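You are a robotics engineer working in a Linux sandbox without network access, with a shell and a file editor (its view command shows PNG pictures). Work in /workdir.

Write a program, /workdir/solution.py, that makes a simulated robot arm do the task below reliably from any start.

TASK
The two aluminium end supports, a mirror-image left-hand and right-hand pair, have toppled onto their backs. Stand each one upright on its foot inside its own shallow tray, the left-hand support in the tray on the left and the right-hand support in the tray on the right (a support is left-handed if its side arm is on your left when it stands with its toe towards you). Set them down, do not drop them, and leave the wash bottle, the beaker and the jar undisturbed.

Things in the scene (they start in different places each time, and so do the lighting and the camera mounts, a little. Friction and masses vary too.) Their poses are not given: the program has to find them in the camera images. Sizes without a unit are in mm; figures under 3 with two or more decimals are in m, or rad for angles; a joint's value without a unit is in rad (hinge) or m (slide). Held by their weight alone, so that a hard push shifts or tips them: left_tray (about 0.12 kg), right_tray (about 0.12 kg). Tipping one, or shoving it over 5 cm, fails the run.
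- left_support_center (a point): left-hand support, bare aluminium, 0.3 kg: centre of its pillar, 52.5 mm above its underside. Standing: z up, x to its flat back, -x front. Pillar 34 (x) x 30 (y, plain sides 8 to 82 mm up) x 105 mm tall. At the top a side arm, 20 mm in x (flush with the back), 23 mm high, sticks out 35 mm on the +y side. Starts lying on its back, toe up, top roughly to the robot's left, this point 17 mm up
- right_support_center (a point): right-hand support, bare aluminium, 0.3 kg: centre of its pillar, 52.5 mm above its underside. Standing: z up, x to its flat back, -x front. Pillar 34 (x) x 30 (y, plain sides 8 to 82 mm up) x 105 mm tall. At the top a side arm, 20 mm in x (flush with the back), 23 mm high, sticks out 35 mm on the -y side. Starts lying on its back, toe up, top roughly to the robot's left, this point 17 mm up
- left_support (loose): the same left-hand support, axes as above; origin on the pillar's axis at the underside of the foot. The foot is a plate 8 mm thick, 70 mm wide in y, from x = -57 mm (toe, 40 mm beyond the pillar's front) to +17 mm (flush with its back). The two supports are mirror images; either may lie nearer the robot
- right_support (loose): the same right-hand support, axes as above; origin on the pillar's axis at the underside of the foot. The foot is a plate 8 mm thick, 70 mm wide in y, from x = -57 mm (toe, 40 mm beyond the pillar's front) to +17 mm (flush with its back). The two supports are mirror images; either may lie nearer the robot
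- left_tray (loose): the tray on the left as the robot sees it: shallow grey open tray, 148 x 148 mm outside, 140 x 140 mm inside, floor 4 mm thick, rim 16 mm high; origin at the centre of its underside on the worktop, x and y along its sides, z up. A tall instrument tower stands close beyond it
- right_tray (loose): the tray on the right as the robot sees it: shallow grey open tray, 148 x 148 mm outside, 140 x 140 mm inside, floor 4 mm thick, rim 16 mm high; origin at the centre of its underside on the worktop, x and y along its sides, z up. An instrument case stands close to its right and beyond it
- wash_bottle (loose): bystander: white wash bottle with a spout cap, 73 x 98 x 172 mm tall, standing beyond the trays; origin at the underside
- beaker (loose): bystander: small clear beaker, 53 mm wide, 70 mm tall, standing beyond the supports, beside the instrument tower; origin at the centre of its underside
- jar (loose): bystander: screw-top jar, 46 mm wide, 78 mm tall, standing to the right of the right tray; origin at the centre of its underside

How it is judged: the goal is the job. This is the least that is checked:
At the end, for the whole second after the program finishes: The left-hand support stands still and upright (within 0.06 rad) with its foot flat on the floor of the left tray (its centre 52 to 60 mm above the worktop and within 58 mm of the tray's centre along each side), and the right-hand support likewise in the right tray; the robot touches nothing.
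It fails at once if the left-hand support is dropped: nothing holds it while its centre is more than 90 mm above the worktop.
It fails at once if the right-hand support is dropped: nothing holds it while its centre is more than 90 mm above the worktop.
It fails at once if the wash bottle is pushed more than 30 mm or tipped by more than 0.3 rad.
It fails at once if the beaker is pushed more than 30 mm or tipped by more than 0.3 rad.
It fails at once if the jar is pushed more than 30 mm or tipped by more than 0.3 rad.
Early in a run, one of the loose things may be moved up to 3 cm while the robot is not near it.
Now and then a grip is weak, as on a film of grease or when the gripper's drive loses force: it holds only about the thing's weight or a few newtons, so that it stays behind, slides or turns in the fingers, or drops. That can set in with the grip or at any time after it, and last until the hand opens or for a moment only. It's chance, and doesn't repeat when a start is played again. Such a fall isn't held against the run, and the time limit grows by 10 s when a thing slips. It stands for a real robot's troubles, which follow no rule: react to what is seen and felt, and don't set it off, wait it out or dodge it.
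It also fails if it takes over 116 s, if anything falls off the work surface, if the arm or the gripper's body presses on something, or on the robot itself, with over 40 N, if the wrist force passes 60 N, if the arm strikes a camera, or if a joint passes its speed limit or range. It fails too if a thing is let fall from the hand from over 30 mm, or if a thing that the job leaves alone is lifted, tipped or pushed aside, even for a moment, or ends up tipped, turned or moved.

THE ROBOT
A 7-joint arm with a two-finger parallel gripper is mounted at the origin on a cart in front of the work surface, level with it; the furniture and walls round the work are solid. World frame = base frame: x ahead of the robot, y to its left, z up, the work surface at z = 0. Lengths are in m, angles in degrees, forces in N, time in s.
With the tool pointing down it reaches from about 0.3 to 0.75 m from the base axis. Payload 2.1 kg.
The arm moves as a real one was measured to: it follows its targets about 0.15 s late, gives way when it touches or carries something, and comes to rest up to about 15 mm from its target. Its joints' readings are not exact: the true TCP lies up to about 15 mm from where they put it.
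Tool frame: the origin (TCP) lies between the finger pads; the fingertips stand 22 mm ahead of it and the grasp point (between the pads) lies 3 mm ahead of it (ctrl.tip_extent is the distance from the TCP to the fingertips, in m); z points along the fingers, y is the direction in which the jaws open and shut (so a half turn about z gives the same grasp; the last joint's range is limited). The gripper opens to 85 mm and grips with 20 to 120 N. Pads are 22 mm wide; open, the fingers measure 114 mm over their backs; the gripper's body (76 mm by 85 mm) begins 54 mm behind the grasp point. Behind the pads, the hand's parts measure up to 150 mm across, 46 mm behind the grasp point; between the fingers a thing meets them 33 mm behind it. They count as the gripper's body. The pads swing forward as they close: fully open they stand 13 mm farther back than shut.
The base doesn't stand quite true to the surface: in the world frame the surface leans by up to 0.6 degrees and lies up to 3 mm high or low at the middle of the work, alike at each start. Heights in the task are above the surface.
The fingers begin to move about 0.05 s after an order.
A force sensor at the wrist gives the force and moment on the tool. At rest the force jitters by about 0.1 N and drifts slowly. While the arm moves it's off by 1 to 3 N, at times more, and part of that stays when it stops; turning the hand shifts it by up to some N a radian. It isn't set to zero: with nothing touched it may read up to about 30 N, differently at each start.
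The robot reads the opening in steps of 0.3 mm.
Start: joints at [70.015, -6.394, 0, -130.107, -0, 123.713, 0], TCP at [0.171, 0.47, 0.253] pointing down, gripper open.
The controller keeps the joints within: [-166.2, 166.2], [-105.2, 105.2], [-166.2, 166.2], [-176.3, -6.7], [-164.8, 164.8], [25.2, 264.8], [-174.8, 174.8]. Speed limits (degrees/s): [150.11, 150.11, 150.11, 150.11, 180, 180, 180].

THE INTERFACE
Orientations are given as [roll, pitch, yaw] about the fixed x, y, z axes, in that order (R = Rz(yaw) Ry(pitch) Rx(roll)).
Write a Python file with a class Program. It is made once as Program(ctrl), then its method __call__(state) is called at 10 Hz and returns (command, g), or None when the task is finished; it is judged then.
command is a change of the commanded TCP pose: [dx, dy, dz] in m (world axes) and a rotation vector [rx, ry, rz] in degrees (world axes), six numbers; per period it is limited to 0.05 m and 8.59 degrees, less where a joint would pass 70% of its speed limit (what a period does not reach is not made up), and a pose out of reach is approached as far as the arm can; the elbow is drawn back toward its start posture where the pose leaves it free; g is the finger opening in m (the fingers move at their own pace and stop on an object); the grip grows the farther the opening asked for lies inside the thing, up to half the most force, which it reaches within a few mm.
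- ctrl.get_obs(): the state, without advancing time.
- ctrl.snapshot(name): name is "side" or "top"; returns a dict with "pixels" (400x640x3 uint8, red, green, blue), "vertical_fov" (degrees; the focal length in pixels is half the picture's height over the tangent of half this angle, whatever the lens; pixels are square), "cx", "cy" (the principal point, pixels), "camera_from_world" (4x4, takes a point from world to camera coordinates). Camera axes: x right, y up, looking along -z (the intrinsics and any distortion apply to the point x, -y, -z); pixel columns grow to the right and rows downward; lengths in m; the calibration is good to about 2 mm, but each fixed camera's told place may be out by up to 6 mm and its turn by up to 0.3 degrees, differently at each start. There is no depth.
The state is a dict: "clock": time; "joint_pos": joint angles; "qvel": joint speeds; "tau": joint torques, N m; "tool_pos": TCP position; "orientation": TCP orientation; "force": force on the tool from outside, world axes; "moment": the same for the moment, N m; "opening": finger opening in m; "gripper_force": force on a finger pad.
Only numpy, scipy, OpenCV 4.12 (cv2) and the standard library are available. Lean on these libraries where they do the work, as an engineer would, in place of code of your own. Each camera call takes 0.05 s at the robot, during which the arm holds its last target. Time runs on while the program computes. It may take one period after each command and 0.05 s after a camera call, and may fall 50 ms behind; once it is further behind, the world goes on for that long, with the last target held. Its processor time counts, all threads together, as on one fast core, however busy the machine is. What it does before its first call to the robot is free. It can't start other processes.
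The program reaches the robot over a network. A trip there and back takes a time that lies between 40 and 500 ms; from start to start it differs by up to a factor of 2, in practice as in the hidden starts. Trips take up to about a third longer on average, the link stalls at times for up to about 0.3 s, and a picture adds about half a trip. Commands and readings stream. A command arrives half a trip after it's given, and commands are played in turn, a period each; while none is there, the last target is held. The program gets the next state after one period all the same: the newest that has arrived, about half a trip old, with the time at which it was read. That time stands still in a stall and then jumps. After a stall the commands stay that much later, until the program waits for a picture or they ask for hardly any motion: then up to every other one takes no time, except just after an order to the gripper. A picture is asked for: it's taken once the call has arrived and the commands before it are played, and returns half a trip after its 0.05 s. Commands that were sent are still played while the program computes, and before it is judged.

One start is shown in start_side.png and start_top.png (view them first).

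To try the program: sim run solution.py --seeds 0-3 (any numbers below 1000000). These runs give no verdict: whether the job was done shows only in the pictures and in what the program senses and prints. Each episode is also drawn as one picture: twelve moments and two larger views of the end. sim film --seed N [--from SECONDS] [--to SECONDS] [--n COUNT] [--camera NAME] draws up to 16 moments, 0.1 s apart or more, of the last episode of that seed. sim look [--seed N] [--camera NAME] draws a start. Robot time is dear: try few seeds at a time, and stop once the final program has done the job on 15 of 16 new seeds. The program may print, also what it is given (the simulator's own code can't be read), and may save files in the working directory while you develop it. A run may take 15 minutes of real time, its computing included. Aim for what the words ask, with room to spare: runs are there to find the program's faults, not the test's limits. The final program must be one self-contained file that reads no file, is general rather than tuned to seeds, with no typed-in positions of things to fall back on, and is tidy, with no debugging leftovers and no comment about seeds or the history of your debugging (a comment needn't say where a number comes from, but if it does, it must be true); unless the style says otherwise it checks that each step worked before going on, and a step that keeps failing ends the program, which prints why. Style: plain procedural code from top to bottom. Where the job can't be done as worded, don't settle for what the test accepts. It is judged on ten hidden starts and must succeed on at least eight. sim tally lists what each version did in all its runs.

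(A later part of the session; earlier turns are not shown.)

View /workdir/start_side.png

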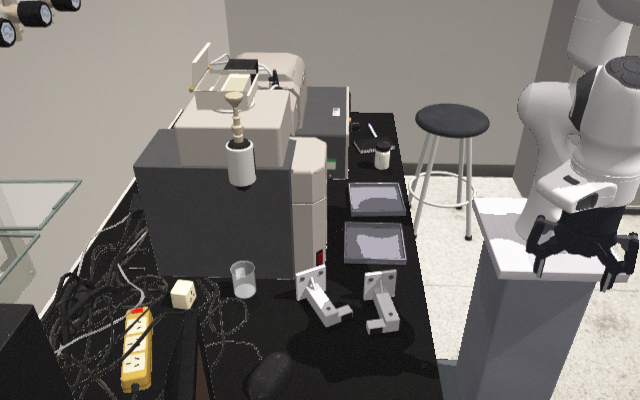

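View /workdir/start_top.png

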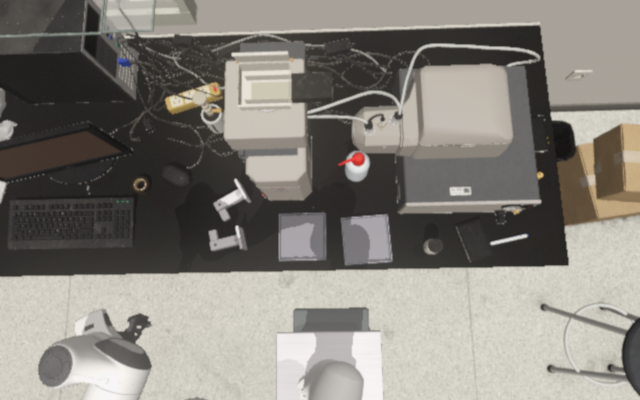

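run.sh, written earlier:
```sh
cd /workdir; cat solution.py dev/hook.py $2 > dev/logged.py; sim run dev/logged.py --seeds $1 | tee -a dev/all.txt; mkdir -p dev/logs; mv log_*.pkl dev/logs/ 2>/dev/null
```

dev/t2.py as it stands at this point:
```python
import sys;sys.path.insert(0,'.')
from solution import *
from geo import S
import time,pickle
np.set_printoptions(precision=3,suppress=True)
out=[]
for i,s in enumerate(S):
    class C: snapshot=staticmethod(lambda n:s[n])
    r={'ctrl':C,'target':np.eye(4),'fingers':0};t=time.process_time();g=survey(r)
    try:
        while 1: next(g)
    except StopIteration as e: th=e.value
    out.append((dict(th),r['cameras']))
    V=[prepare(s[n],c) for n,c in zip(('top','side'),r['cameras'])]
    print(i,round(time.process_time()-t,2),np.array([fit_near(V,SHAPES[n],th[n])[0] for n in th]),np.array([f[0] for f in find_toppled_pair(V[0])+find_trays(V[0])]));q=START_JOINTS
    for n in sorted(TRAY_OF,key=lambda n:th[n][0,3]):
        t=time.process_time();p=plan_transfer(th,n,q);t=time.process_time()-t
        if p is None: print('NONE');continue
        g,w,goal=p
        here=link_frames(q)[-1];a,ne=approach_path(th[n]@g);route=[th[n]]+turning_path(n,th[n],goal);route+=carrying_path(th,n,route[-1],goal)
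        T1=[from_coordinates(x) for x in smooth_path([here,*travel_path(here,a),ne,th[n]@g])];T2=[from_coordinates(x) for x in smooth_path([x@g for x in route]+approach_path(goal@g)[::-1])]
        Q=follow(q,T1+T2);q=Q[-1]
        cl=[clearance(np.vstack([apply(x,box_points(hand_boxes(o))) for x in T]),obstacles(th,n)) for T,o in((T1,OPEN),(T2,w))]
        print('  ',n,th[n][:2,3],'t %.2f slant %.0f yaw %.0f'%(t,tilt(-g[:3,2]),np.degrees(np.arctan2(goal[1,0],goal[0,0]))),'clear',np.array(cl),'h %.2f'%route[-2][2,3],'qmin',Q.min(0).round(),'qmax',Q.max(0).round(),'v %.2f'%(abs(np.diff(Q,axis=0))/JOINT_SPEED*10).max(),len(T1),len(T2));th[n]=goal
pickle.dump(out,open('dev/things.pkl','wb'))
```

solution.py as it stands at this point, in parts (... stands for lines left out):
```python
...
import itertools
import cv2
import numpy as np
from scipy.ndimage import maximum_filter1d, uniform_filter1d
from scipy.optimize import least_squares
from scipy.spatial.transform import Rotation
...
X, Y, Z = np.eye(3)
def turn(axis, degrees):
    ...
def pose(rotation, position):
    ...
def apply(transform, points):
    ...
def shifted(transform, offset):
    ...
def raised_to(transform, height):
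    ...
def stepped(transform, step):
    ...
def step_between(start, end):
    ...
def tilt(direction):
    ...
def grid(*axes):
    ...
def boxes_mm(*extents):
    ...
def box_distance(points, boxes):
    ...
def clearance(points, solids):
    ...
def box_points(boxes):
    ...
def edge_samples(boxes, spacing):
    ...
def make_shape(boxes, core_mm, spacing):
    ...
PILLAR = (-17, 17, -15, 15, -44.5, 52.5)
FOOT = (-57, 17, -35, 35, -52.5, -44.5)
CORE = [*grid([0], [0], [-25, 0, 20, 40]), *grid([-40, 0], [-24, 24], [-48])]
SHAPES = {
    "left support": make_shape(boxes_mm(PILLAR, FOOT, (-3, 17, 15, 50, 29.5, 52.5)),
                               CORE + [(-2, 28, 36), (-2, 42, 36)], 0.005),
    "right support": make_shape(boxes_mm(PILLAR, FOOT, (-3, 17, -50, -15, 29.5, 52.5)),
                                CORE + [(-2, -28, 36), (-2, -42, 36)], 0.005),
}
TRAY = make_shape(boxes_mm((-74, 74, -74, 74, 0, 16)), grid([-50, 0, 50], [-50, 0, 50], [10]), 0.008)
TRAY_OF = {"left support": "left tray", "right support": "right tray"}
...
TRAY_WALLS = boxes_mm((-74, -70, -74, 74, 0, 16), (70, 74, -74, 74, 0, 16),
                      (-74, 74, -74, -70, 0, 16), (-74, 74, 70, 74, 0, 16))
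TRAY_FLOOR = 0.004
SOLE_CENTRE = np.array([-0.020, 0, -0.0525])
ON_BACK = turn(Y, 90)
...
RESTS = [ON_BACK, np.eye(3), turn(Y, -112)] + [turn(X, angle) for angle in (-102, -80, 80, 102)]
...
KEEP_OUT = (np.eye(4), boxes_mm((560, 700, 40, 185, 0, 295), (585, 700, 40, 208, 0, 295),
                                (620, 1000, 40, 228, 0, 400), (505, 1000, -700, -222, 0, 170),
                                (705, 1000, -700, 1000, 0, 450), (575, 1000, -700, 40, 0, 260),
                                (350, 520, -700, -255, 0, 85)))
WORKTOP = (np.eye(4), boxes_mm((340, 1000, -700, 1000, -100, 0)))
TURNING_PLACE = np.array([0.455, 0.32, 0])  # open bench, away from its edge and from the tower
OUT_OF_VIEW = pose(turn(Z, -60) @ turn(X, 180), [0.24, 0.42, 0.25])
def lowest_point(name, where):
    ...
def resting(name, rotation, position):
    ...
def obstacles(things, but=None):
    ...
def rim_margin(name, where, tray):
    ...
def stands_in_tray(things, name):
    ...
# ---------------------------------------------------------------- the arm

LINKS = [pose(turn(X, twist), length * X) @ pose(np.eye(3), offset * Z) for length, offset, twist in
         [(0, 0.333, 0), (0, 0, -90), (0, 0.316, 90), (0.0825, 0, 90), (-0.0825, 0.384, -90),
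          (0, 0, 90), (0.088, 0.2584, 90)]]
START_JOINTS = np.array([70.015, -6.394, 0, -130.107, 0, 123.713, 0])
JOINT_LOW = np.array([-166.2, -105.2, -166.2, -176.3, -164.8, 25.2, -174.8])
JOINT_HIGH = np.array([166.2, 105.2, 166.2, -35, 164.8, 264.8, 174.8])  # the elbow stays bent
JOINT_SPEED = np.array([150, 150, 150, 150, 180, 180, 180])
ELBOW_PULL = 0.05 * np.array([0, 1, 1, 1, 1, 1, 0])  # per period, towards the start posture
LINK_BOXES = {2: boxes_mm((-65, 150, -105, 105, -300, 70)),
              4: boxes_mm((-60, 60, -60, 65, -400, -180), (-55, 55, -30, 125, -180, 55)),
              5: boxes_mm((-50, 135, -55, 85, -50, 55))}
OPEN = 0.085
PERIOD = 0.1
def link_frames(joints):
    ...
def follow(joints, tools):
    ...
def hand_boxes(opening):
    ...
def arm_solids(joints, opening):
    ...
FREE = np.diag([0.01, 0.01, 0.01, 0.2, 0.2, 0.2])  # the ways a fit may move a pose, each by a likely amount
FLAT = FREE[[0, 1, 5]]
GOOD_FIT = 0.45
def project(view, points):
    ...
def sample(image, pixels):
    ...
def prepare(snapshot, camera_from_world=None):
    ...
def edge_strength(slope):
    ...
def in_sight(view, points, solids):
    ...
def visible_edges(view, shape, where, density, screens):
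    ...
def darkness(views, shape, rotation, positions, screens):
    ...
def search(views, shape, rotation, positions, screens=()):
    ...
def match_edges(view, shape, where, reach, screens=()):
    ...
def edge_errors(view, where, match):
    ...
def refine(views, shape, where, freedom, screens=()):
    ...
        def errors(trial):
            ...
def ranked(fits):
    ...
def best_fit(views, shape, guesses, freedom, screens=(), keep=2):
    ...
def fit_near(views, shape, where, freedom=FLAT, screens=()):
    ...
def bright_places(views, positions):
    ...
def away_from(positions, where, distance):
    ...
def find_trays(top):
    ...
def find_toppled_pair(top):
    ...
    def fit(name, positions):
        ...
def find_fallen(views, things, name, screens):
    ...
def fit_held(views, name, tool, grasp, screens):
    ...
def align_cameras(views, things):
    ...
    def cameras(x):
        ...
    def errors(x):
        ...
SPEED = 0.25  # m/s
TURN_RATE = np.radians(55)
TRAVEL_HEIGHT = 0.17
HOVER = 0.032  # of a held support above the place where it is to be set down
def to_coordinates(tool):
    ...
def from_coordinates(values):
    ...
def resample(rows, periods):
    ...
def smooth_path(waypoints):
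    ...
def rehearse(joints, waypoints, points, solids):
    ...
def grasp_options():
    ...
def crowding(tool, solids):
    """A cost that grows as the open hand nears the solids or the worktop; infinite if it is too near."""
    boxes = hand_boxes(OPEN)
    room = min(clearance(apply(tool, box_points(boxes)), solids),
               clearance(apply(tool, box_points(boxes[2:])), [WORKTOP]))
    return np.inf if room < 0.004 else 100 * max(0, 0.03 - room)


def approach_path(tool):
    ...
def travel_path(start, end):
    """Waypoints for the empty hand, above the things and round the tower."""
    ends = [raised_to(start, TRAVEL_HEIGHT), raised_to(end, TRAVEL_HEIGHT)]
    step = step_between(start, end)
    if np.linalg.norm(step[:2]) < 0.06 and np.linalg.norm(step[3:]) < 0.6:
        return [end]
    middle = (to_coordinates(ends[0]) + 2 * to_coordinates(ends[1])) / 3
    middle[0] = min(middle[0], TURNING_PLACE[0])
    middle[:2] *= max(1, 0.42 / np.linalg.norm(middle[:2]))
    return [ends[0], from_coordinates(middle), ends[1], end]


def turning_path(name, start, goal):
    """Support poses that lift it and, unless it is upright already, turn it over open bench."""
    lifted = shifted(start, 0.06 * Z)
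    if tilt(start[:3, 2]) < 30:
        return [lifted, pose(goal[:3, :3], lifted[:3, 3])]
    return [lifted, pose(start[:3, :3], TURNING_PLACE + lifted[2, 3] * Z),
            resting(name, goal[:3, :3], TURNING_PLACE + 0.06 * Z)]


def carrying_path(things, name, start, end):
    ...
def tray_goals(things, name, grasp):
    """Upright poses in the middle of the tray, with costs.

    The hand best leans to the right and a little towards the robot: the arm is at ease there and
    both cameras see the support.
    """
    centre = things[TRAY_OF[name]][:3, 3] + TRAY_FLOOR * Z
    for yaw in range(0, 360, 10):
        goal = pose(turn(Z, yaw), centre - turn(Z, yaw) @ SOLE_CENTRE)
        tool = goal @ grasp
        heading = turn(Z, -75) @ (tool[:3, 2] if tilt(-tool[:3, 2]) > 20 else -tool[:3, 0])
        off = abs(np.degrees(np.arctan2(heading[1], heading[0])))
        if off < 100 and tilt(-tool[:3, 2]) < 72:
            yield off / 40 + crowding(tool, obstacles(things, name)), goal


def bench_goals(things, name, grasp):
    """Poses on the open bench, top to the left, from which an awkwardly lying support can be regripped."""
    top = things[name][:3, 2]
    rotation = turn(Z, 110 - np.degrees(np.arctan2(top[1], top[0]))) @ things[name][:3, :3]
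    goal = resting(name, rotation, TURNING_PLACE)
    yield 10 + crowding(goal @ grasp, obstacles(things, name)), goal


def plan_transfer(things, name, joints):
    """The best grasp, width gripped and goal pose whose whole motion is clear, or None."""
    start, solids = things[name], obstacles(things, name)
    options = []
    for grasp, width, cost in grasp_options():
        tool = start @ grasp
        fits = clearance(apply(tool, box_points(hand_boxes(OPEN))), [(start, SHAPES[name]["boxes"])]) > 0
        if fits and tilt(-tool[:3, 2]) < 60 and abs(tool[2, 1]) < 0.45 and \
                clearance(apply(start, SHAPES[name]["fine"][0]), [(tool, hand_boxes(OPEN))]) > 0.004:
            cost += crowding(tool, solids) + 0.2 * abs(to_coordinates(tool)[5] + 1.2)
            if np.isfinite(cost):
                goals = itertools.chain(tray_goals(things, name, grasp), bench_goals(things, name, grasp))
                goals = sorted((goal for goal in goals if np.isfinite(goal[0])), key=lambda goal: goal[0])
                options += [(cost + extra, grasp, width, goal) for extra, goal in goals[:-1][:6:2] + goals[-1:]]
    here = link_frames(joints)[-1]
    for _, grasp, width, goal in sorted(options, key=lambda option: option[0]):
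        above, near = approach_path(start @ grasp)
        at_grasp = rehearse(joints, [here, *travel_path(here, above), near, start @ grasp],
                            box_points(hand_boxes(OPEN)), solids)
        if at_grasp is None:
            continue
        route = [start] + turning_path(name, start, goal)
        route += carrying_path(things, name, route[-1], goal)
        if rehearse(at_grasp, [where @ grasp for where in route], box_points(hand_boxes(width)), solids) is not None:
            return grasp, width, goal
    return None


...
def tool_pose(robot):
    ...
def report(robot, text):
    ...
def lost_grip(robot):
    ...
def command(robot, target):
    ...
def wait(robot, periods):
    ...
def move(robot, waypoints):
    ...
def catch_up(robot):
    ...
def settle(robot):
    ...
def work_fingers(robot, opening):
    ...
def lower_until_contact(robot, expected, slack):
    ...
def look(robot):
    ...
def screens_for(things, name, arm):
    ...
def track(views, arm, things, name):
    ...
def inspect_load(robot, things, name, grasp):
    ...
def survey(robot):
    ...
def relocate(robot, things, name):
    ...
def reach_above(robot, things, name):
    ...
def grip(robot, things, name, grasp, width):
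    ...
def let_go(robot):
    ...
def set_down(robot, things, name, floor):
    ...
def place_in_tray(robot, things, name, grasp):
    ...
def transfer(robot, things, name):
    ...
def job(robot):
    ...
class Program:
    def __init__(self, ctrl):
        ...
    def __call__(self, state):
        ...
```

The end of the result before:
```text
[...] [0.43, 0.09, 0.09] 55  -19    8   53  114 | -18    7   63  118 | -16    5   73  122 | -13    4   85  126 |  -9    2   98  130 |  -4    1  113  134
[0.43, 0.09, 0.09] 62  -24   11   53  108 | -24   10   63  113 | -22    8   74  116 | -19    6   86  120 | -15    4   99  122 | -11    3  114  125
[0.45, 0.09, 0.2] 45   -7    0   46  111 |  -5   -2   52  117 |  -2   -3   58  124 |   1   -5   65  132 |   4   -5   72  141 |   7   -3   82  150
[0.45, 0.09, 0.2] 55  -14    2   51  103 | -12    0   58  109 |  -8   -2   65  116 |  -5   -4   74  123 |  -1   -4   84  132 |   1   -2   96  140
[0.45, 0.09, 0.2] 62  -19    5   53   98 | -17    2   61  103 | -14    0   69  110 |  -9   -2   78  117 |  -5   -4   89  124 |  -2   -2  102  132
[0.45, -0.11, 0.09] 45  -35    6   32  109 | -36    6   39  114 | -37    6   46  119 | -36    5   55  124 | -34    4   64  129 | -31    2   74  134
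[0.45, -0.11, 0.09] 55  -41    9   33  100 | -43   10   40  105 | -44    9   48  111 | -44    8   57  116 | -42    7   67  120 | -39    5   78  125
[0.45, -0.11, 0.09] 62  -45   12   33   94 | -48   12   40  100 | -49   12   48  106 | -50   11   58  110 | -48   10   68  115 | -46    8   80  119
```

```bash
cd /workdir; cat > dev/t4.py <<'E'
import sys;sys.path.insert(0,'.')
import solution as s, pickle, numpy as np
np.set_printoptions(precision=1,suppress=True)
t=pickle.load(open('dev/ex1.pkl','rb'))['t']
ck=np.array([x[0]['clock'] for x in t]);Qm=np.array([x[0]['joint_pos'] for x in t])
tt=np.arange(0,ck[-1],.1);Qm=np.stack([np.interp(tt,ck,c) for c in Qm.T],1);T=[s.link_frames(q)[-1] for q in Qm]
for w in ([0,1,1,1,1,1,0],[0,1,1,0,1,1,0],[0,0,1,0,0,0,0]):
  for k in (.04,.05,.07,.1):
    s.ELBOW_PULL=k*np.array(w);Q=s.follow(Qm[0],T);print(w,k,abs(Q-Qm).max(0))
print(Qm.min(0),Qm.max(0));print(Qm[205:260:4])
E
python3 dev/t4.py
```

```text
[0, 1, 1, 1, 1, 1, 0] 0.04 [6.  1.2 7.7 0.4 4.3 2.1 2. ]
[0, 1, 1, 1, 1, 1, 0] 0.05 [5.3 0.7 5.4 0.2 2.4 1.  1.2]
[0, 1, 1, 1, 1, 1, 0] 0.07 [6.7 0.6 7.  0.4 4.5 1.7 2.2]
[0, 1, 1, 1, 1, 1, 0] 0.1 [11.7  0.9 11.8  0.5  6.6  2.8  3.3]
[0, 1, 1, 0, 1, 1, 0] 0.04 [6.2 1.2 8.  0.4 4.5 2.2 2.1]
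[0, 1, 1, 0, 1, 1, 0] 0.05 [6.1 0.6 6.2 0.2 2.3 1.1 1.2]
[0, 1, 1, 0, 1, 1, 0] 0.07 [6.8 0.5 6.9 0.3 3.7 1.6 1.8]
[0, 1, 1, 0, 1, 1, 0] 0.1 [11.8  0.9 11.9  0.5  5.9  2.8  2.9]
[0, 0, 1, 0, 0, 0, 0] 0.04 [20.2  2.2 21.   1.3 15.8  6.1  7.2]
[0, 0, 1, 0, 0, 0, 0] 0.05 [20.   1.7 20.3  1.2 14.4  5.3  6.7]
[0, 0, 1, 0, 0, 0, 0] 0.07 [18.7  1.4 19.4  1.1 13.6  4.8  6.3]
[0, 0, 1, 0, 0, 0, 0] 0.1 [17.5  1.1 19.1  1.1 13.4  4.7  6.2]
[ -52.9  -13.8  -25.8 -152.6  -39.1   85.1   -0. ] [ 70.   51.4  31.1 -85.1 100.5 164.8 150.2]
[[  59.8   35.7  -13.2 -102.1  -24.   102.5  146.7]
 [  59.8   35.7  -13.2 -102.1  -24.   102.5  146.7]
 [  59.8   35.7  -13.2 -102.1  -24.   102.6  146.7]
 [  57.8   31.4  -13.3 -106.8  -22.2  109.7  146.7]
 [  53.9   23.4  -13.3 -117.2  -18.   124.1  146.5]
 [  47.2   15.8  -11.4 -129.4   -8.2  142.9  140.4]
 [  36.2   11.4   -2.5 -139.5   20.7  160.2  116.8]
 [  23.5   10.6   10.7 -141.3   67.9  164.8   75.1]
 [  19.1   10.6   12.2 -141.    93.8  159.7   50.9]
 [  18.6   10.6   10.7 -141.   100.2  155.4   44.7]
 [  18.8   10.6   10.2 -141.   100.4  155.    44.6]
 [  19.6   10.6    9.4 -141.   100.5  154.9   44.6]
 [  20.3   10.6    8.8 -141.   100.5  154.8   44.6]
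 [  20.8   10.6    8.2 -141.   100.5  154.7   44.6]]
```

```bash
cd /workdir; cat > dev/ed.py <<'E'
def rep(*pairs):
    s=open('/workdir/solution.py').read()
    for a,b in zip(pairs[::2],pairs[1::2]):
        assert s.count(a)==1,(s.count(a),a)
        s=s.replace(a,b)
    open('/workdir/solution.py','w').write(s)
def fn(name,new):
    import re
    s=open('/workdir/solution.py').read()
    i=s.index('def %s('%name);j=s.index('\n\n\n',i)
    open('/workdir/solution.py','w').write(s[:i]+new.strip('\n')+s[j:])
E
cd dev; python3 - <<'E'
from ed import *
rep('''JOINT_HIGH = np.array([166.2, 105.2, 166.2, -35, 164.8, 264.8, 174.8])  # the elbow stays bent''','''JOINT_HIGH = np.array([166.2, 105.2, 166.2, -35, 164.8, 176, 174.8])  # elbow and wrist must stay bent''',
'''    middle = (to_coordinates(ends[0]) + 2 * to_coordinates(ends[1])) / 3
    middle[0] = min(middle[0], TURNING_PLACE[0])
''','''    middle = (to_coordinates(ends[0]) + to_coordinates(ends[1])) / 2
    middle[0], middle[3:5] = min(middle[0], TURNING_PLACE[0]), 0
    if max(start[0, 3], end[0, 3]) > 0.48:
        middle[1] = max(middle[1], 0.27)
''')
fn('turning_path','''
def top_to_the_left(where):
    """A lying support's rotation once it is swung round so that its top points to the left."""
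    return turn(Z, np.degrees(np.arctan2(where[0, 2], where[1, 2]))) @ where[:3, :3]


def turning_path(name, start, goal):
    """Support poses that lift it and, if it has to be stood up, do that over open bench."""
    lifted = shifted(start, 0.06 * Z)
    if tilt(start[:3, 2]) < 30 or tilt(goal[:3, 2]) > 30:
        return [lifted]
    lying = top_to_the_left(start)
    upright = turn(X, tilt(lying[:, 2])) @ lying
    return [lifted, pose(lying, TURNING_PLACE + lifted[2, 3] * Z), resting(name, upright, TURNING_PLACE + 0.06 * Z)]
''')
rep('''    top = things[name][:3, 2]
    rotation = turn(Z, 110 - np.degrees(np.arctan2(top[1], top[0]))) @ things[name][:3, :3]
    goal = resting(name, rotation, TURNING_PLACE)
''','''    goal = resting(name, top_to_the_left(things[name]), TURNING_PLACE)
''')
E
cd ..; OPENBLAS_NUM_THREADS=1 python3 dev/t2.py | grep -v "^[0-9]"
```

```text
   left support [0.43  0.299] t 0.14 slant 55 yaw 70 clear [0.066 0.037] h 0.10 qmin [ -12.   -7.  -12. -149.  -22.  105.    0.] qmax [  70.   35.   15. -107.   88.  153.  146.] v 0.60 41 41
   right support [0.59  0.342] t 0.22 slant 45 yaw 50 clear [0.035 0.049] h 0.20 qmin [ -23.  -14.  -14. -154.  -48.  101.   32.] qmax [ 52.  53.  24. -80.  77. 154. 146.] v 0.64 32 62
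   right support [0.412 0.349] t 0.15 slant 45 yaw 40 clear [0.038 0.04 ] h 0.10 qmin [ -20.   -6.  -16. -151.  -28.   99.    0.] qmax [ 70.  41.  11. -99.  87. 153. 145.] v 0.61 40 52
   left support [0.564 0.302] t 0.15 slant 55 yaw 70 clear [0.036 0.05 ] h 0.10 qmin [ -21.  -15.  -12. -158.  -53.  111.   23.] qmax [  42.   40.   33. -102.   88.  158.  146.] v 0.63 38 47
   left support [0.414 0.282] t 0.15 slant 55 yaw 70 clear [0.081 0.039] h 0.10 qmin [ -14.   -7.  -11. -149.  -26.  107.    0.] qmax [  70.   31.   16. -109.   87.  154.  147.] v 0.61 41 42
   right support [0.588 0.315] t 0.40 slant 55 yaw 20 clear [0.029 0.02 ] h 0.20 qmin [ -23.  -14.   -8. -157.  -38.  105. -159.] qmax [ 46.  48.  23. -85. 119. 154.  38.] v 0.63 55 61
   right support [0.406 0.292] t 0.17 slant 45 yaw 40 clear [0.034 0.039] h 0.10 qmin [ -21.   -7.  -12. -153.  -28.   98.    0.] qmax [  70.   37.   13. -101.   89.  153.  149.] v 0.61 42 50
   left support [0.569 0.304] t 0.16 slant 55 yaw 70 clear [0.037 0.032] h 0.10 qmin [ -24.  -15.  -11. -159.  -46.  107.   23.] qmax [ 41.  44.  34. -93.  85. 158. 146.] v 0.63 37 45
   left support [0.416 0.3  ] t 0.15 slant 55 yaw 70 clear [0.072 0.042] h 0.10 qmin [ -14.   -7.  -11. -150.  -24.  106.    0.] qmax [  70.   33.   15. -109.   87.  153.  147.] v 0.62 41 41
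   right support [0.587 0.342] t 0.16 slant 45 yaw 50 clear [0.037 0.048] h 0.20 qmin [ -23.  -14.  -14. -154.  -40.   84.   32.] qmax [ 51.  63.  26. -55.  77. 154. 146.] v 0.67 31 61
   left support [0.424 0.328] t 0.15 slant 55 yaw 70 clear [0.06  0.048] h 0.10 qmin [ -13.   -6.  -12. -153.  -19.  102.    0.] qmax [  70.   37.   14. -102.   87.  153.  147.] v 0.61 41 41
   right support [0.577 0.287] t 0.18 slant 45 yaw 60 clear [0.028 0.02 ] h 0.20 qmin [ -27.  -10.  -13. -154.  -39.   91. -147.] qmax [ 50.  54.  20. -75.  74. 154.  39.] v 0.62 55 61
   left support [0.416 0.302] t 0.15 slant 55 yaw 80 clear [0.104 0.047] h 0.10 qmin [ -17.   -7.  -11. -146.  -29.  110.    0.] qmax [  70.   31.   15. -108.   84.  153.  143.] v 0.61 39 44
   right support [0.608 0.324] t 0.16 slant 45 yaw 40 clear [0.026 0.034] h 0.20 qmin [ -19.  -12.  -11. -152.  -42.   89.   35.] qmax [ 51.  62.  25. -60.  89. 154. 146.] v 0.63 31 61
   right support [0.406 0.338] t 0.17 slant 45 yaw 40 clear [0.069 0.044] h 0.10 qmin [ -21.   -7.  -15. -153.  -41.  104.    0.] qmax [ 70.  37.  12. -99.  88. 153. 144.] v 0.61 38 55
   left support [0.587 0.344] t 0.17 slant 55 yaw 60 clear [0.039 0.043] h 0.10 qmin [ -21.  -16.  -12. -159.  -39.   93.   22.] qmax [ 44.  56.  35. -67.  97. 158. 149.] v 0.63 37 46
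   left support [0.395 0.34 ] t 0.15 slant 55 yaw 80 clear [0.118 0.045] h 0.10 qmin [ -16.   -6.  -13. -144.  -36.  114.    0.] qmax [  70.   30.   14. -107.   84.  153.  142.] v 0.60 37 47
   right support [0.6   0.301] t 0.18 slant 45 yaw 50 clear [0.034 0.043] h 0.20 qmin [ -23.  -13.  -13. -153.  -43.   94.   33.] qmax [ 50.  56.  24. -72.  77. 154. 146.] v 0.63 31 61
   right support [0.428 0.328] t 0.18 slant 45 yaw 40 clear [0.01  0.032] h 0.10 qmin [ -19.   -6.  -15. -151.  -24.   95.    0.] qmax [ 70.  43.  11. -95.  89. 153. 146.] v 0.60 42 50
   left support [0.565 0.304] t 0.16 slant 55 yaw 70 clear [0.035 0.038] h 0.10 qmin [ -21.  -14.  -11. -158.  -48.  111.   25.] qmax [ 42.  42.  32. -97.  87. 158. 145.] v 0.64 37 45
   left support [0.437 0.296] t 0.15 slant 55 yaw 70 clear [0.035 0.037] h 0.10 qmin [ -12.   -7.  -12. -149.  -24.  107.    0.] qmax [  70.   34.   15. -108.   88.  153.  144.] v 0.61 41 41
   right support [0.576 0.284] t 0.17 slant 55 yaw 40 clear [0.035 0.041] h 0.20 qmin [ -29.  -11.   -8. -154.  -49.  112.   24.] qmax [  44.   40.   25. -101.   94.  155.  145.] v 0.63 31 62
   left support [0.412 0.313] t 0.15 slant 55 yaw 70 clear [0.072 0.044] h 0.10 qmin [ -14.   -6.  -11. -150.  -21.  104.    0.] qmax [  70.   34.   15. -107.   86.  153.  148.] v 0.61 41 42
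   right support [0.585 0.345] t 0.17 slant 45 yaw 50 clear [0.038 0.034] h 0.20 qmin [ -25.  -12.  -15. -152.  -39.   80.   33.] qmax [ 51.  66.  26. -47.  74. 154. 146.] v 0.68 31 62
```

```bash
cd /workdir; cat > dev/draw.py <<'E'
import sys;sys.path.insert(0,'/workdir')
from solution import *
def draw(v,items,box,f=3,solids=(),show=True):
    x0,x1,y0,y1=box
    im=cv2.resize((255*(v['pixels'][y0:y1,x0:x1,::-1]/255)**.7).astype('u1'),None,fx=f,fy=f,interpolation=cv2.INTER_CUBIC)
    def dots(P,c,r):
        for p in project(v,P): cv2.circle(im,(int((p[0]-x0+.5)*f),int((p[1]-y0+.5)*f)),r,c,-1)
    for sh,w in items: dots(apply(w,visible_edges(v,sh,w,'fine',solids)[0]),(0,0,255),1)
    if show:
      for w,b in solids:
        for k in b: dots(apply(w,edge_samples(k[None],.002)[0]),(0,255,0),0)
    return im
E
cat > dev/t5.py <<'E'
from draw import *
import pickle,time
np.set_printoptions(precision=1,suppress=True)
L=pickle.load(open('dev/ex1.pkl','rb'));th,cams=pickle.load(open('dev/things.pkl','rb'))[0]
ims=[]
for i,(tag,st,raw) in enumerate(L['pics']):
    V=[prepare(v,c) for v,c in zip(raw,cams)];n='left support' if i<9 else 'right support'
    arm=arm_solids(st['joint_pos'],st['opening']);T=arm[-1][0]
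    G=pose(turn(Y,90+(45 if i<9 else 35)),[-.01,0,-.001])
    held=tag in('lift','turn','carry','set')
    if held:
        for vs in (V[1:],V):
            t=time.process_time();sc,w=fit_held(vs,n,T,G,screens_for(th,n,arm));print('   ',len(vs),'%.2f'%sc,step_between(T@np.linalg.inv(G),w)*[1e3,1e3,1e3,57,57,57],w[2,3].round(4),'%.2fs'%(time.process_time()-t))
        th[n]=w
    o=[]
    for k in th:
        if not(held and k==n):
            sc,w=fit_near(V,SHAPES[k],th[k],FREE if k in TRAY_OF else FLAT,screens_for(th,k,arm));o.append('%s %.2f %s'%(k,sc,(w-th[k])[:3,3]*1e3))
    print(i,tag,*o)
    if i in(3,7,15): ims.append(np.hstack([draw(V[0],[(SHAPES[n],th[n])],(90,500,150,350),2,arm),draw(V[1],[(SHAPES[n],th[n])],(260,520,*((190,390) if i==3 else (50,250))),2,arm)]))
cv2.imwrite('dev/o.png',np.vstack(ims))
E
OPENBLAS_NUM_THREADS=1 python3 dev/t5.py
```

View /workdir/dev/o.png

```text
0 None left support 0.79 [-0.2 -0.3 -0.1] right support 0.75 [-0.  -0.4 -0.7] left tray 0.83 [ 0.  -0.2  0. ] right tray 0.80 [ 0. -0.  0.]
1 above left support 0.73 [ 0.1 -0.3  0.8] right support 0.75 [-0.1 -0.3 -0.6] left tray 0.81 [ 9.5 13.   0. ] right tray 0.78 [-0.1 -0.   0. ]
2 pre left support 0.66 [ 0.  -0.7  2.2] right support 0.75 [-0.1 -0.2 -0.6] left tray 0.82 [ 9.5 12.9  0. ] right tray 0.80 [0. 0. 0.]
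3 touch left support 0.78 [ 0.3 -0.3 -1. ] right support 0.75 [-0.1 -0.4 -0.6] left tray 0.82 [ 9.5 13.   0. ] right tray 0.81 [-0. -0.  0.]
    1 0.52 [-10.8  -4.5   0.2   1.7   3.6  -3.1] 0.0756 0.08s
    2 0.74 [-9.5 -5.   0.8  0.3  0.7 -0.9] 0.0761 0.16s
4 lift right support 0.75 [-0.  -0.4 -0.6] left tray 0.81 [ 9.5 12.9  0. ] right tray 0.80 [-0. -0.  0.]
    1 0.65 [ -6.9  -9.6 -18.    0.3   0.8  -0.3] 0.0784 0.14s
    2 0.65 [ -6.9  -9.6 -18.    0.3   0.8  -0.3] 0.0784 0.18s
5 turn right support 0.75 [-0.1 -0.4 -0.7] left tray 0.76 [10.  12.7  0. ] right tray 0.78 [-0.2  0.1  0. ]
    1 0.64 [ -3.6  -8.7 -16.3   1.    0.7   0.1] 0.0689 0.14s
    2 0.64 [ -2.9   0.5 -10.3   0.6   0.6   0.7] 0.075 0.20s
6 carry right support 0.75 [-0.1 -0.3 -0.6] left tray 0.80 [ 9.7 14.2  0. ] right tray 0.67 [ 1.2 -1.7  0. ]
    1 0.62 [ -3.1 -11.2 -18.5   0.7   0.6   0.8] 0.0473 0.14s
    2 0.61 [ -2.1   0.6 -10.1   0.1   0.7   0.5] 0.0558 0.22s
7 set right support 0.75 [-0.1 -0.4 -0.6] left tray 0.81 [ 9.7 14.1  0. ] right tray 0.72 [ 1.3 -1.6  0. ]
8 away left support 0.70 [-0.6  1.   0.2] right support 0.75 [-0.1 -0.3 -0.7] left tray 0.81 [ 9.6 13.9  0. ] right tray 0.73 [ 0.9 -0.3  0. ]
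9 above left support 0.67 [-0.   0.9  2.4] right support 0.69 [-0.1 -0.7 -0.4] left tray 0.80 [ 9.5 13.1  0. ] right tray 0.75 [-0.4  0.2  0. ]
10 pre left support 0.68 [ 0.9  1.6 -6.3] right support 0.59 [-0.9  1.4  1.1] left tray 0.76 [ 9.3 12.8  0. ] right tray 0.76 [-0.2  0.2  0. ]
11 touch left support 0.69 [ 0.7  1.6 -5.4] right support 0.65 [-0.4  0.3 -0.1] left tray 0.78 [ 9.6 12.8  0. ] right tray 0.77 [-0.1 -0.1  0. ]
    1 0.60 [ -2.8 -19.4 -14.1  -4.1   3.   -1.2] 0.0602 0.11s
    2 0.65 [-3.6 -3.9 -2.6  0.9  1.6  0.4] 0.0717 0.18s
12 lift left support 0.68 [ 0.7  1.6 -5.7] left tray 0.76 [ 9.3 12.8  0. ] right tray 0.76 [-0.2  0.1  0. ]
    1 0.67 [ -5.7 -10.7 -17.8   0.8   0.2  -0.2] 0.1665 0.13s
    2 0.69 [-4.3  0.4 -9.7 -0.1  0.5  0.5] 0.1746 0.20s
13 turn left support 0.66 [-1.2  1.2  1.4] left tray 0.76 [10.1 12.6  0. ] right tray 0.76 [-0.3  0.3  0. ]
    1 0.67 [  3.7  -5.1 -13.6   0.5  -1.6  -0.1] 0.0726 0.16s
    2 0.67 [ 4.3  2.1 -9.2  0.1 -1.3 -0.3] 0.077 0.25s
14 carry left support 0.70 [-0.6  1.3  0.3] left tray 0.83 [ 9.5 13.1  0. ] right tray 0.80 [0.3 0.8 0. ]
    1 0.65 [ 1.4  1.7 -8.5 -4.1  0.3 -3.9] 0.0584 0.12s
    2 0.66 [ 2.1  1.8 -9.2 -0.8 -0.2 -2.6] 0.0577 0.23s
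15 set left support 0.70 [-0.7  1.3  0.6] left tray 0.83 [ 9.5 13.1  0. ] right tray 0.80 [0.3 0.7 0. ]
16 away left support 0.70 [-0.7  1.2  0.4] right support 0.73 [ 0.7  0.7 -1.2] left tray 0.83 [ 9.5 13.   0. ] right tray 0.79 [0.  0.1 0. ]
```

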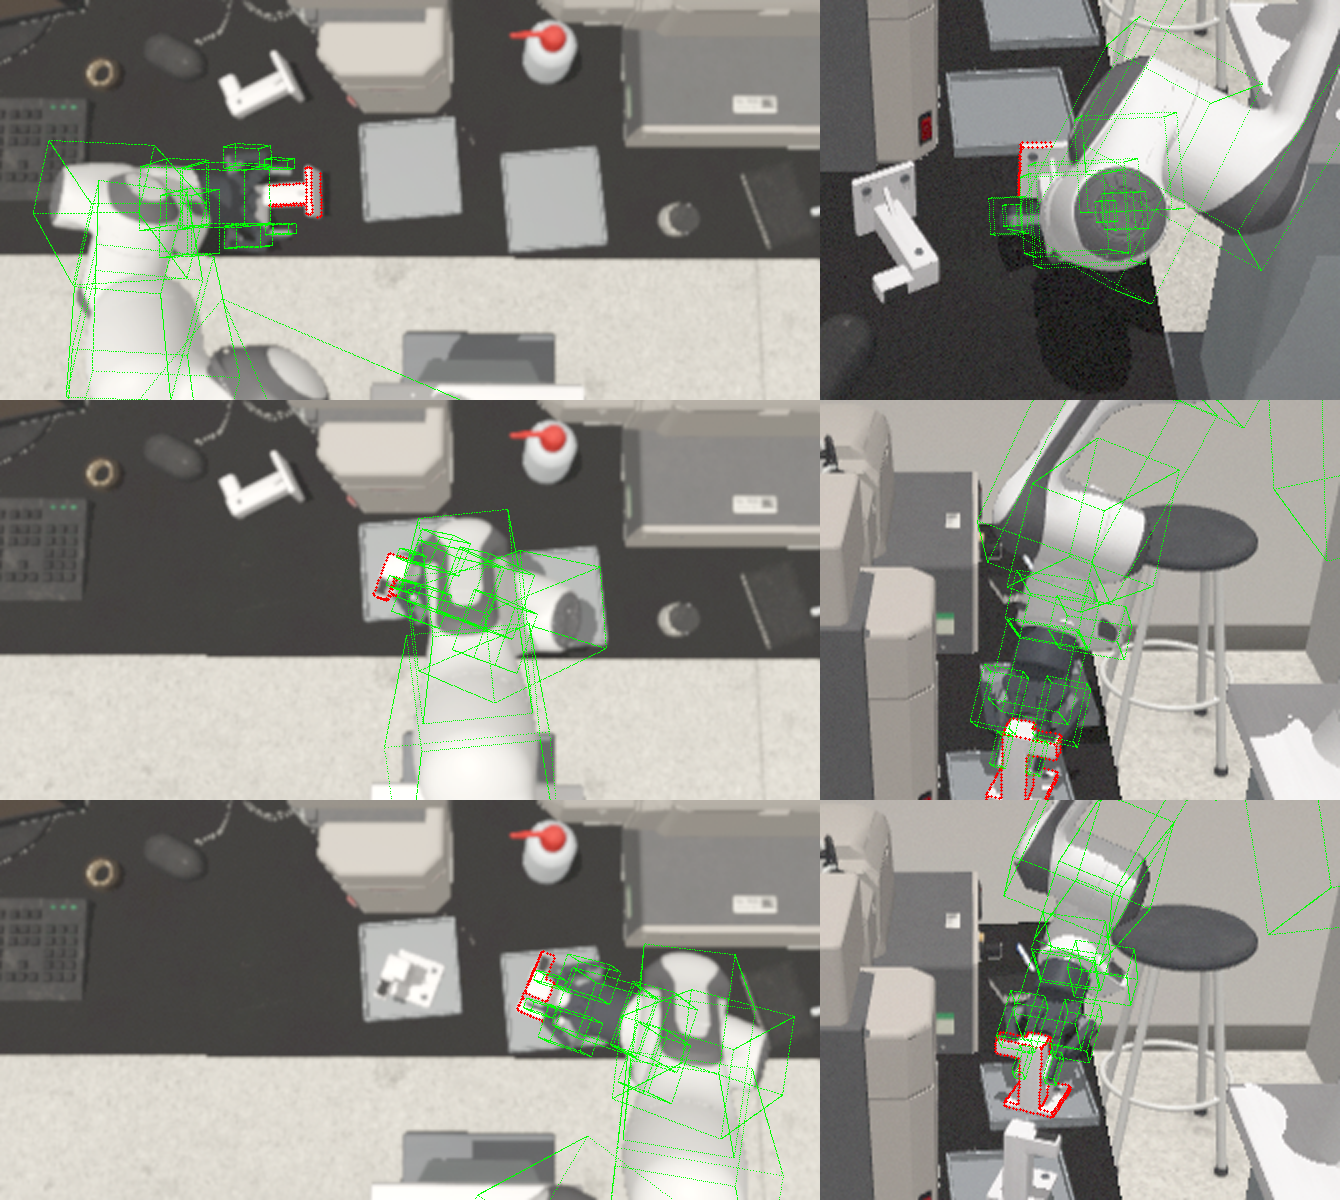

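```bash
cd /workdir/dev; python3 - <<'E'
from ed import *
rep('100 * max(0, 0.03 - room)','4 * max(0, 1 - room / 0.028) ** 2',
'''            yield off / 40 + crowding(tool, obstacles(things, name)), goal''',
'''            skew = 0.035 - rim_margin(name, goal, things[TRAY_OF[name]])
            yield off / 40 + 50 * skew + crowding(tool, obstacles(things, name)), goal''')
E
cd ..; OPENBLAS_NUM_THREADS=1 python3 dev/t2.py | grep -v "^[0-9]" | cut -c1-90; bash dev/run.sh 1-4
```

```text
   left support [0.43  0.299] t 0.12 slant 55 yaw 80 clear [0.066 0.035] h 0.10 qmin [ -14
   right support [0.59  0.342] t 0.14 slant 55 yaw 40 clear [0.03 0.04] h 0.20 qmin [ -29.
   right support [0.412 0.349] t 0.13 slant 55 yaw 30 clear [0.038 0.037] h 0.10 qmin [ -2
   left support [0.564 0.302] t 0.12 slant 55 yaw 80 clear [0.04  0.042] h 0.10 qmin [ -25
   left support [0.414 0.282] t 0.12 slant 55 yaw 90 clear [0.081 0.036] h 0.10 qmin [ -17
   right support [0.588 0.315] t 0.36 slant 55 yaw 40 clear [0.025 0.021] h 0.20 qmin [ -3
   right support [0.406 0.292] t 0.12 slant 45 yaw 80 clear [0.034 0.01 ] h 0.10 qmin [ -2
   left support [0.569 0.304] t 0.12 slant 45 yaw 80 clear [0.029 0.04 ] h 0.10 qmin [ -29
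   left support [0.416 0.3  ] t 0.12 slant 55 yaw 90 clear [0.072 0.041] h 0.10 qmin [ -16
   right support [0.587 0.342] t 0.14 slant 45 yaw 70 clear [0.029 0.02 ] h 0.20 qmin [ -2
   left support [0.424 0.328] t 0.12 slant 55 yaw 80 clear [0.06  0.047] h 0.10 qmin [ -15
   right support [0.577 0.287] t 0.13 slant 45 yaw 90 clear [0.039 0.003] h 0.20 qmin [ -3
   left support [0.416 0.302] t 0.11 slant 55 yaw 80 clear [0.104 0.047] h 0.10 qmin [ -17
   right support [0.608 0.324] t 0.13 slant 45 yaw 80 clear [0.026 0.001] h 0.20 qmin [ -2
   right support [0.406 0.338] t 0.12 slant 45 yaw 80 clear [0.069 0.013] h 0.10 qmin [ -2
   left support [0.587 0.344] t 0.12 slant 55 yaw 60 clear [0.027 0.031] h 0.10 qmin [ -28
   left support [0.395 0.34 ] t 0.12 slant 55 yaw 80 clear [0.118 0.045] h 0.10 qmin [ -16
   right support [0.6   0.301] t 0.14 slant 45 yaw 80 clear [0.034 0.028] h 0.20 qmin [ -2
   right support [0.428 0.328] t 0.12 slant 45 yaw 80 clear [ 0.01  -0.001] h 0.10 qmin [ 
   left support [0.565 0.304] t 0.12 slant 45 yaw 80 clear [0.021 0.034] h 0.10 qmin [ -27
   left support [0.437 0.296] t 0.12 slant 55 yaw 80 clear [0.035 0.034] h 0.10 qmin [ -14
   right support [0.576 0.284] t 0.13 slant 45 yaw 80 clear [0.03  0.006] h 0.20 qmin [ -2
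   left support [0.412 0.313] t 0.12 slant 55 yaw 90 clear [0.072 0.042] h 0.10 qmin [ -17
   right support [0.585 0.345] t 0.14 slant 45 yaw 70 clear [0.03  0.028] h 0.20 qmin [ -2
seed 1: ran (45.28 s, 3.15 s of it while the program computed)
  peaks (forces smoothed over 0.04 s; joint_speed as a share of its limit): {'wrist_N': 7.45, 'joint_speed': 0.52}
  printed:
       [0.0] plan right support [411.6 348.9  17. ] tilt 90.0 yaw 107 0.13s ('slant 55', 0.03, '[ 471.5 -119.1   56.5] tilt 0.0 yaw 30')
    log_96229.pkl
       [5.5] near 0.55 sup [555.5 295.3  27. ] tilt 88.6 yaw 125 moved [-8.5 -7.2 10. ]
       [8.9] lower exp 25.4 got 22.7
       [14.3] held 0.73 [449.1 313.4  98.4] tilt 5.2 yaw 88 dev [-4.4  5.6 -8.2 -0.2  1.  -1.4] q [  11.   16.    8. -135.   81.  134.   41.] gf 62
       [17.8] held 0.63 [ 462.9 -115.8   87. ] tilt 0.7 yaw 19 dev [-5.9  0.  -2.3 -0.2 -0.7 -1.4] q [ -16.    6.  -12. -154.  116.  135.   22.] gf 62
       [20.2] lower exp 29.7 got 30.0
     21.9 s: right support: set down
       [22.7] near 0.71 sup [555.  283.8  16.1] tilt 89.2 yaw 125 moved [ -0.5 -11.5 -11. ]
       [22.7] plan left support [555.  283.8  16.1] tilt 89.2 yaw 125 0.12s ('slant 55', 0.03, '[427.4 112.6  56.5] tilt 0.0 yaw 80')
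       [35.9] held 0.71 [448.2 319.8  95.4] tilt 4.4 yaw 89 dev [ -4.2   3.5 -10.2  -1.7   0.7  -1.7] q [   7.   17.   13. -135.   83.  134.   38.] gf 61
       [38.4] held 0.71 [434.3 115.   90.6] tilt 1.7 yaw 80 dev [ 2.3  0.3 -0.1  0.9 -0.6  0.8] q [ -11.   12.    1. -145.   76.  120.   25.] gf 61
       [41.0] lower exp 32.2 got 31.1
     42.8 s: left support: set down
       [43.7] near 0.72 sup [427.9 120.4  56.8] tilt 1.0 yaw 83 moved [-6.4  5.4 -2.7]
       [43.7] near 0.70 sup [ 464.7 -119.    53.2] tilt 1.0 yaw 18 moved [-0.7 -3.1 -2.6]
     43.7 s: both supports are seen standing in their trays
       END left support [427.9 120.4  56.8] tilt 1.0 yaw 83 margin 23
       END right support [ 464.7 -119.    53.2] tilt 1.0 yaw 18 margin 13
seed 2: ran (49.37 s, 3.49 s of it while the program computed)
  peaks (forces smoothed over 0.04 s; joint_speed as a share of its limit): {'wrist_N': 12.73, 'joint_speed': 0.53}
  printed:
       [0.0] plan left support [413.8 281.9  17. ] tilt 90.0 yaw 96 0.12s ('slant 55', 0.03, '[460.2 105.2  56.5] tilt 0.0 yaw 90')
    log_246837.pkl
       [6.4] near 0.74 sup [597.6 341.   16. ] tilt 90.6 yaw 110 moved [ 9.4 26.3 -1. ]
       [10.0] lower exp 25.3 got 23.0
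       [15.7] held 0.74 [456.  316.9 101.7] tilt 2.1 yaw 88 dev [ 2.4  8.6 -5.4  3.4  0.3 -1.2] q [   9.   16.   10. -135.   82.  135.   41.] gf 66
       [18.5] held 0.67 [467.2 113.1  94.4] tilt 2.5 yaw 89 dev [ 4.   4.4  2.6  1.5 -0.4 -0.4] q [ -10.   17.    1. -136.   63.  119.   30.] gf 66
       [21.3] lower exp 35.2 got 31.2
     23.2 s: left support: set down
       [24.5] near 0.71 sup [464.6 117.1  56.8] tilt 0.7 yaw 89 moved [-2.6  4.  -6.4]
       [24.5] plan right support [597.6 341.   16.1] tilt 90.6 yaw 110 0.37s ('slant 55', 0.03, '[ 484.2 -119.4   56.5] tilt 0.0 yaw 40')
       [37.3] held 0.74 [456.8 321.2 104. ] tilt 1.3 yaw 90 dev [ 3.   3.8 -4.1  1.9  0.4 -2.1] q [   9.   17.   11. -134.   81.  133.   39.] gf 59
       [41.8] held 0.67 [ 482.6 -116.1   81.4] tilt 1.2 yaw 20 dev [-2.   5.  -6.3 -0.9  1.  -0.4] q [ -14.    9.  -12. -150.  115.  137.   25.] gf 59
       [44.5] lower exp 24.4 got 26.6
     46.5 s: right support: set down
     47.7 s: both supports are seen standing in their trays
       END left support [464.6 116.9  56.8] tilt 0.9 yaw 90 margin 22
       END right support [ 484.7 -115.9   54. ] tilt 0.4 yaw 19 margin 16
seed 3: stopped at 116.01 s: out of time (116.01 s, 10.06 s of it while the program computed)
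  peaks (forces smoothed over 0.04 s; joint_speed as a share of its limit): {'wrist_N': 12.03, 'joint_speed': 0.71}
  printed:
       [0.0] plan right support [405.8 291.8  17. ] tilt 90.0 yaw 98 0.13s ('slant 45', 0.03, '[451.7 -99.2  56.5] tilt 0.0 yaw 80')
    log_169486.pkl
       [6.0] near 0.73 sup [548.9 303.8  16.4] tilt 90.0 yaw 112 moved [-20.1   0.1  -0.6]
       [9.5] lower exp 26.6 got 24.0
       [15.1] held 0.70 [453.7 310.3 108.4] tilt 3.9 yaw 89 dev [-2.9  0.6 -1.3  0.8  1.2 -1.3] q [  16.   14.    8. -135.   72.  142.   52.] gf 63
       [18.3] held 0.65 [457.6 -98.3  89.7] tilt 1.6 yaw 79 dev [ 5.9 -1.5  0.7 -2.1 -0.7 -0.4] q [ -24.   18.   -7. -131.   51.  117.   30.] gf 63
       [21.0] lower exp 32.1 got 29.4
     22.7 s: right support: set down
       [23.6] near 0.71 sup [456.  -90.9  57.5] tilt 0.7 yaw 79 moved [-1.6  7.4 -2.8]
       [23.6] plan left support [549.  303.8  16.4] tilt 90.0 yaw 113 0.12s ('slant 55', 0.03, '[439.4  88.2  56.5] tilt 0.0 yaw 60')
       [27.7] near 0.56 sup [413.6 -58.2 133.5] tilt 4.3 yaw 87 moved [-42.3  32.7  76. ]
       [36.0] held 0.69 [449.7 316.6 104.6] tilt 4.2 yaw 89 dev [-2.1  0.6 -2.5 -0.8  0.6 -1.1] q [   8.   17.   12. -135.   83.  134.   40.] gf 62
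       [43.0] held 0.66 [430.4  91.7  63.7] tilt 16.4 yaw -17 dev [-1.4 -5.1 -1.1  2.2 -0.4  2.1] q [ 149.  105.  -48. -159.  142.  143. -174.] gf 62
       [43.0] near 0.36 tray [436.3  30.6   0. ] tilt 0.0 yaw 1 moved [  7.2 -40.    0. ]
       [45.1] held 0.74 [394.  107.9  70.3] tilt 3.0 yaw -7 dev [-0.1 -2.4 -0.2 -2.7 -0.4 -1.8] q [ 166.  105.  -37. -163.  138.  147. -174.] gf 62
       [45.1] near 0.19 tray [422.6  45.7   0. ] tilt 0.0 yaw 3 moved [ -6.5 -24.8   0. ]
       [47.2] held 0.71 [394.9 118.8  67.4] tilt 2.8 yaw -7 dev [ 0.2 -0.2 -1.1  0.1  0.1 -0.6] q [ 166.  105.  -38. -162.  137.  147. -174.] gf 62
       [47.2] near 0.19 tray [422.8  39.5   0. ] tilt 0.0 yaw 4 moved [ -6.3 -31.    0. ]
       [49.3] held 0.72 [394.8 121.4  67.1] tilt 2.3 yaw -7 dev [-0.1  0.   0.5 -0.4 -0.1 -0.1] q [ 166.  105.  -38. -162.  138.  147. -174.] gf 62
       [49.3] near 0.19 tray [422.7  39.9   0. ] tilt 0.0 yaw 4 moved [ -6.3 -30.7   0. ]
       [51.9] lower exp 79.3 got 24.9
     53.5 s: left support: it would not settle over its tray
       [54.4] near 0.72 sup [394.3 121.6  53. ] tilt 0.8 yaw -7 moved [-0.4  0.2 10.9]
       [54.4] near 0.25 sup [419.4 -23.5 127.7] tilt 8.3 yaw 88 moved [ 5.8 34.7 -5.9]
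       [60.5] fallen 0.69 [ 456.4 -128.8   58.2] tilt 1.3 yaw 88
       [60.5] near 0.24 tray [422.2  48.9   0. ] tilt 0.0 yaw 3 moved [ -6.8 -21.6   0. ]
       [60.5] near 0.72 tray [ 451.4 -160.2    0. ] tilt 0.0 yaw 4 moved [  2.5 -42.1   0. ]
       [60.5] plan left support [394.5 121.5  53.1] tilt 0.9 yaw -6 0.49s ('slant 55', 0.034, '[409.4  74.   56.5] tilt 0.0 yaw 170')
       [66.3] near 0.22 tray [422.6  48.6   0. ] tilt 0.0 yaw 3 moved [ -6.5 -21.9   0. ]
       [72.3] held 0.69 [383.3 123.6 110.8] tilt 1.0 yaw -7 dev [-8.  -0.8 -2.4 -0.4  0.2  0.7] q [  60.   19.  -22. -123.  -29.   97.  149.] gf 56
       [72.3] near 0.19 tray [423.2  34.4   0. ] tilt 0.0 yaw 3 moved [ -5.8 -36.1   0. ]
       [77.8] held 0.69 [394.2  68.   98.2] tilt 2.0 yaw 170 dev [-9.3  3.6  6.9  1.2  0.9  1.1] q [  70.  -39.  -92. -158.   25.  147. -120.] gf 57
       [77.8] near 0.04 tray [420.8  31.7   0. ] tilt 0.0 yaw 8 moved [ -8.3 -38.8   0. ]
       [80.2] lower exp 39.4 got 27.2
       [81.8] held 0.72 [399.7  69.5  90.6] tilt 1.2 yaw 171 dev [ 1.   0.9 -0.1  0.5  0.2 -0. ] q [  74.  -38.  -95. -156.   29.  147. -125.] gf 57
       [81.8] near 0.10 tray [421.   28.9   0. ] tilt 0.0 yaw 8 moved [ -8.  -41.7   0. ]
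       [83.9] lower exp 32.8 got 19.3
       [85.7] held 0.74 [399.7  69.7  89.5] tilt 1.1 yaw 171 dev [ 0.   0.1 -0.  -0.1 -0.  -0.1] q [  74.  -38.  -95. -156.   30.  147. -126.] gf 57
       [85.7] near 0.11 tray [421.   29.6   0. ] tilt 0.0 yaw 8 moved [ -8.1 -40.9   0. ]
       [87.8] lower exp 31.8 got 18.2
       [89.5] held 0.73 [399.9  69.7  90.7] tilt 1.1 yaw 171 dev [ 0.1 -0.   0.2 -0.1  0.1 -0.1] q [  74.  -37.  -95. -156.   30.  146. -126.] gf 57
       [89.5] near 0.11 tray [421.1  27.9   0. ] tilt 0.0 yaw 8 moved [ -8.  -42.7   0. ]
       [91.7] lower exp 33.0 got 19.4
       [94.2] lower exp 106.2 got 4.0
     95.9 s: left support: it would not settle over its tray
       [96.8] near 0.55 sup [390.4 108.7  70.1] tilt 0.7 yaw 179 moved [-9.5 39.1  2.7]
       [96.8] plan left support [390.4 108.7  70.1] tilt 0.7 yaw 179 0.35s ('slant 55', 0.034, '[409.4  74.   56.5] tilt 0.0 yaw 170')
       [102.3] near 0.53 sup [390.1 111.7  68.3] tilt 2.9 yaw 179 moved [-0.3  3.  -1.8]
       [102.3] near 0.66 sup [ 455.5 -134.7   54.1] tilt 1.0 yaw 87 moved [-0.4 -7.6 -4. ]
       [102.3] near 0.20 tray [402.6  25.8   0. ] tilt 0.0 yaw -28 moved [-26.5 -44.7   0. ]
       [106.8] held 0.64 [402.5 110.3 104.4] tilt 2.7 yaw 179 dev [  3.4   0.6 -17.9  -0.4  -0.7   0.7] q [  -8.   -2.   -2. -149.   61.  117.   37.] gf 62
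       [106.8] near 0.41 tray [424.1  16.6   0. ] tilt 0.0 yaw 4 moved [ -4.9 -53.9   0. ]
       [108.8] held 0.74 [399.1  70.5  88. ] tilt 0.6 yaw 173 dev [-1.3 -2.4 -1.9  0.9 -1.9  2.7] q [ -12.    0.   -5. -151.   64.  117.   36.] gf 62
       [108.8] near 0.15 tray [423.7  26.7   0. ] tilt 0.0 yaw 3 moved [ -5.4 -43.8   0. ]
       [110.9] lower exp 30.9 got 18.0
       [112.5] held 0.69 [408.   72.3  87.6] tilt 2.1 yaw 172 dev [ 0.5  0.4  0.2  0.2  0.2 -0.8] q [ -15.    1.   -1. -151.   67.  117.   33.] gf 62
       [112.5] near 0.20 tray [423.5  28.    0. ] tilt 0.0 yaw 3 moved [ -5.6 -42.6   0. ]
       [114.7] lower exp 29.7 got 17.3
seed 4: ran (47.79 s, 3.15 s of it while the program computed)
  peaks (forces smoothed over 0.04 s; joint_speed as a share of its limit): {'wrist_N': 9.61, 'joint_speed': 0.53}
  printed:
       [0.0] plan left support [416.2 299.6  17. ] tilt 90.0 yaw 96 0.13s ('slant 55', 0.03, '[454.  104.4  56.5] tilt 0.0 yaw 90')
    log_146090.pkl
       [9.5] lower exp 25.5 got 23.2
       [14.9] held 0.73 [448.8 310.1 102. ] tilt 5.8 yaw 88 dev [-4.6  1.9 -4.8 -0.9  1.  -1. ] q [  10.   16.   10. -135.   82.  135.   41.] gf 61
       [17.4] held 0.69 [463.3 107.8  89.5] tilt 2.2 yaw 79 dev [ 3.2  1.3 -1.   1.2 -0.7  0.4] q [ -10.   16.    0. -140.   76.  120.   27.] gf 61
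       [20.2] lower exp 30.7 got 31.0
     21.9 s: left support: set down
       [22.8] near 0.73 sup [461.5 113.2  55.5] tilt 0.5 yaw 81 moved [-1.8  5.5 -3. ]
       [22.8] plan right support [586.7 341.1  16.1] tilt 90.4 yaw 101 0.15s ('slant 45', 0.03, '[431.4 -97.3  56.5] tilt 0.0 yaw 70')
       [28.8] near 0.68 sup [464.8 114.2  38.5] tilt 3.2 yaw 80 moved [  3.3   1.  -17. ]
       [36.6] held 0.72 [446.2 309.8  99.4] tilt 4.0 yaw 87 dev [-6.4 -3.5 -9.4 -1.2  0.6 -0.9] q [  15.   13.    9. -136.   76.  143. -130.] gf 62
       [40.7] held 0.67 [433.4 -86.7  94.1] tilt 2.9 yaw 71 dev [ 6.7  5.3  3.3  0.6 -0.9 -0.2] q [ -21.   14.  -12. -138.   58.  118. -148.] gf 62
       [43.6] lower exp 34.5 got 36.6
     45.3 s: right support: set down
     46.2 s: both supports are seen standing in their trays
       END left support [462.3 115.   41.3] tilt 1.2 yaw 81 margin 18
       END right support [432.1 -86.8  54.7] tilt 0.4 yaw 71 margin 13
seed 1 drawn, picture: /workdir/pics/film_17_1.png
seed 2 drawn, picture: /workdir/pics/film_17_2.png
seed 3 drawn, picture: /workdir/pics/film_17_3.png
seed 4 drawn, picture: /workdir/pics/film_17_4.png
4 run
```

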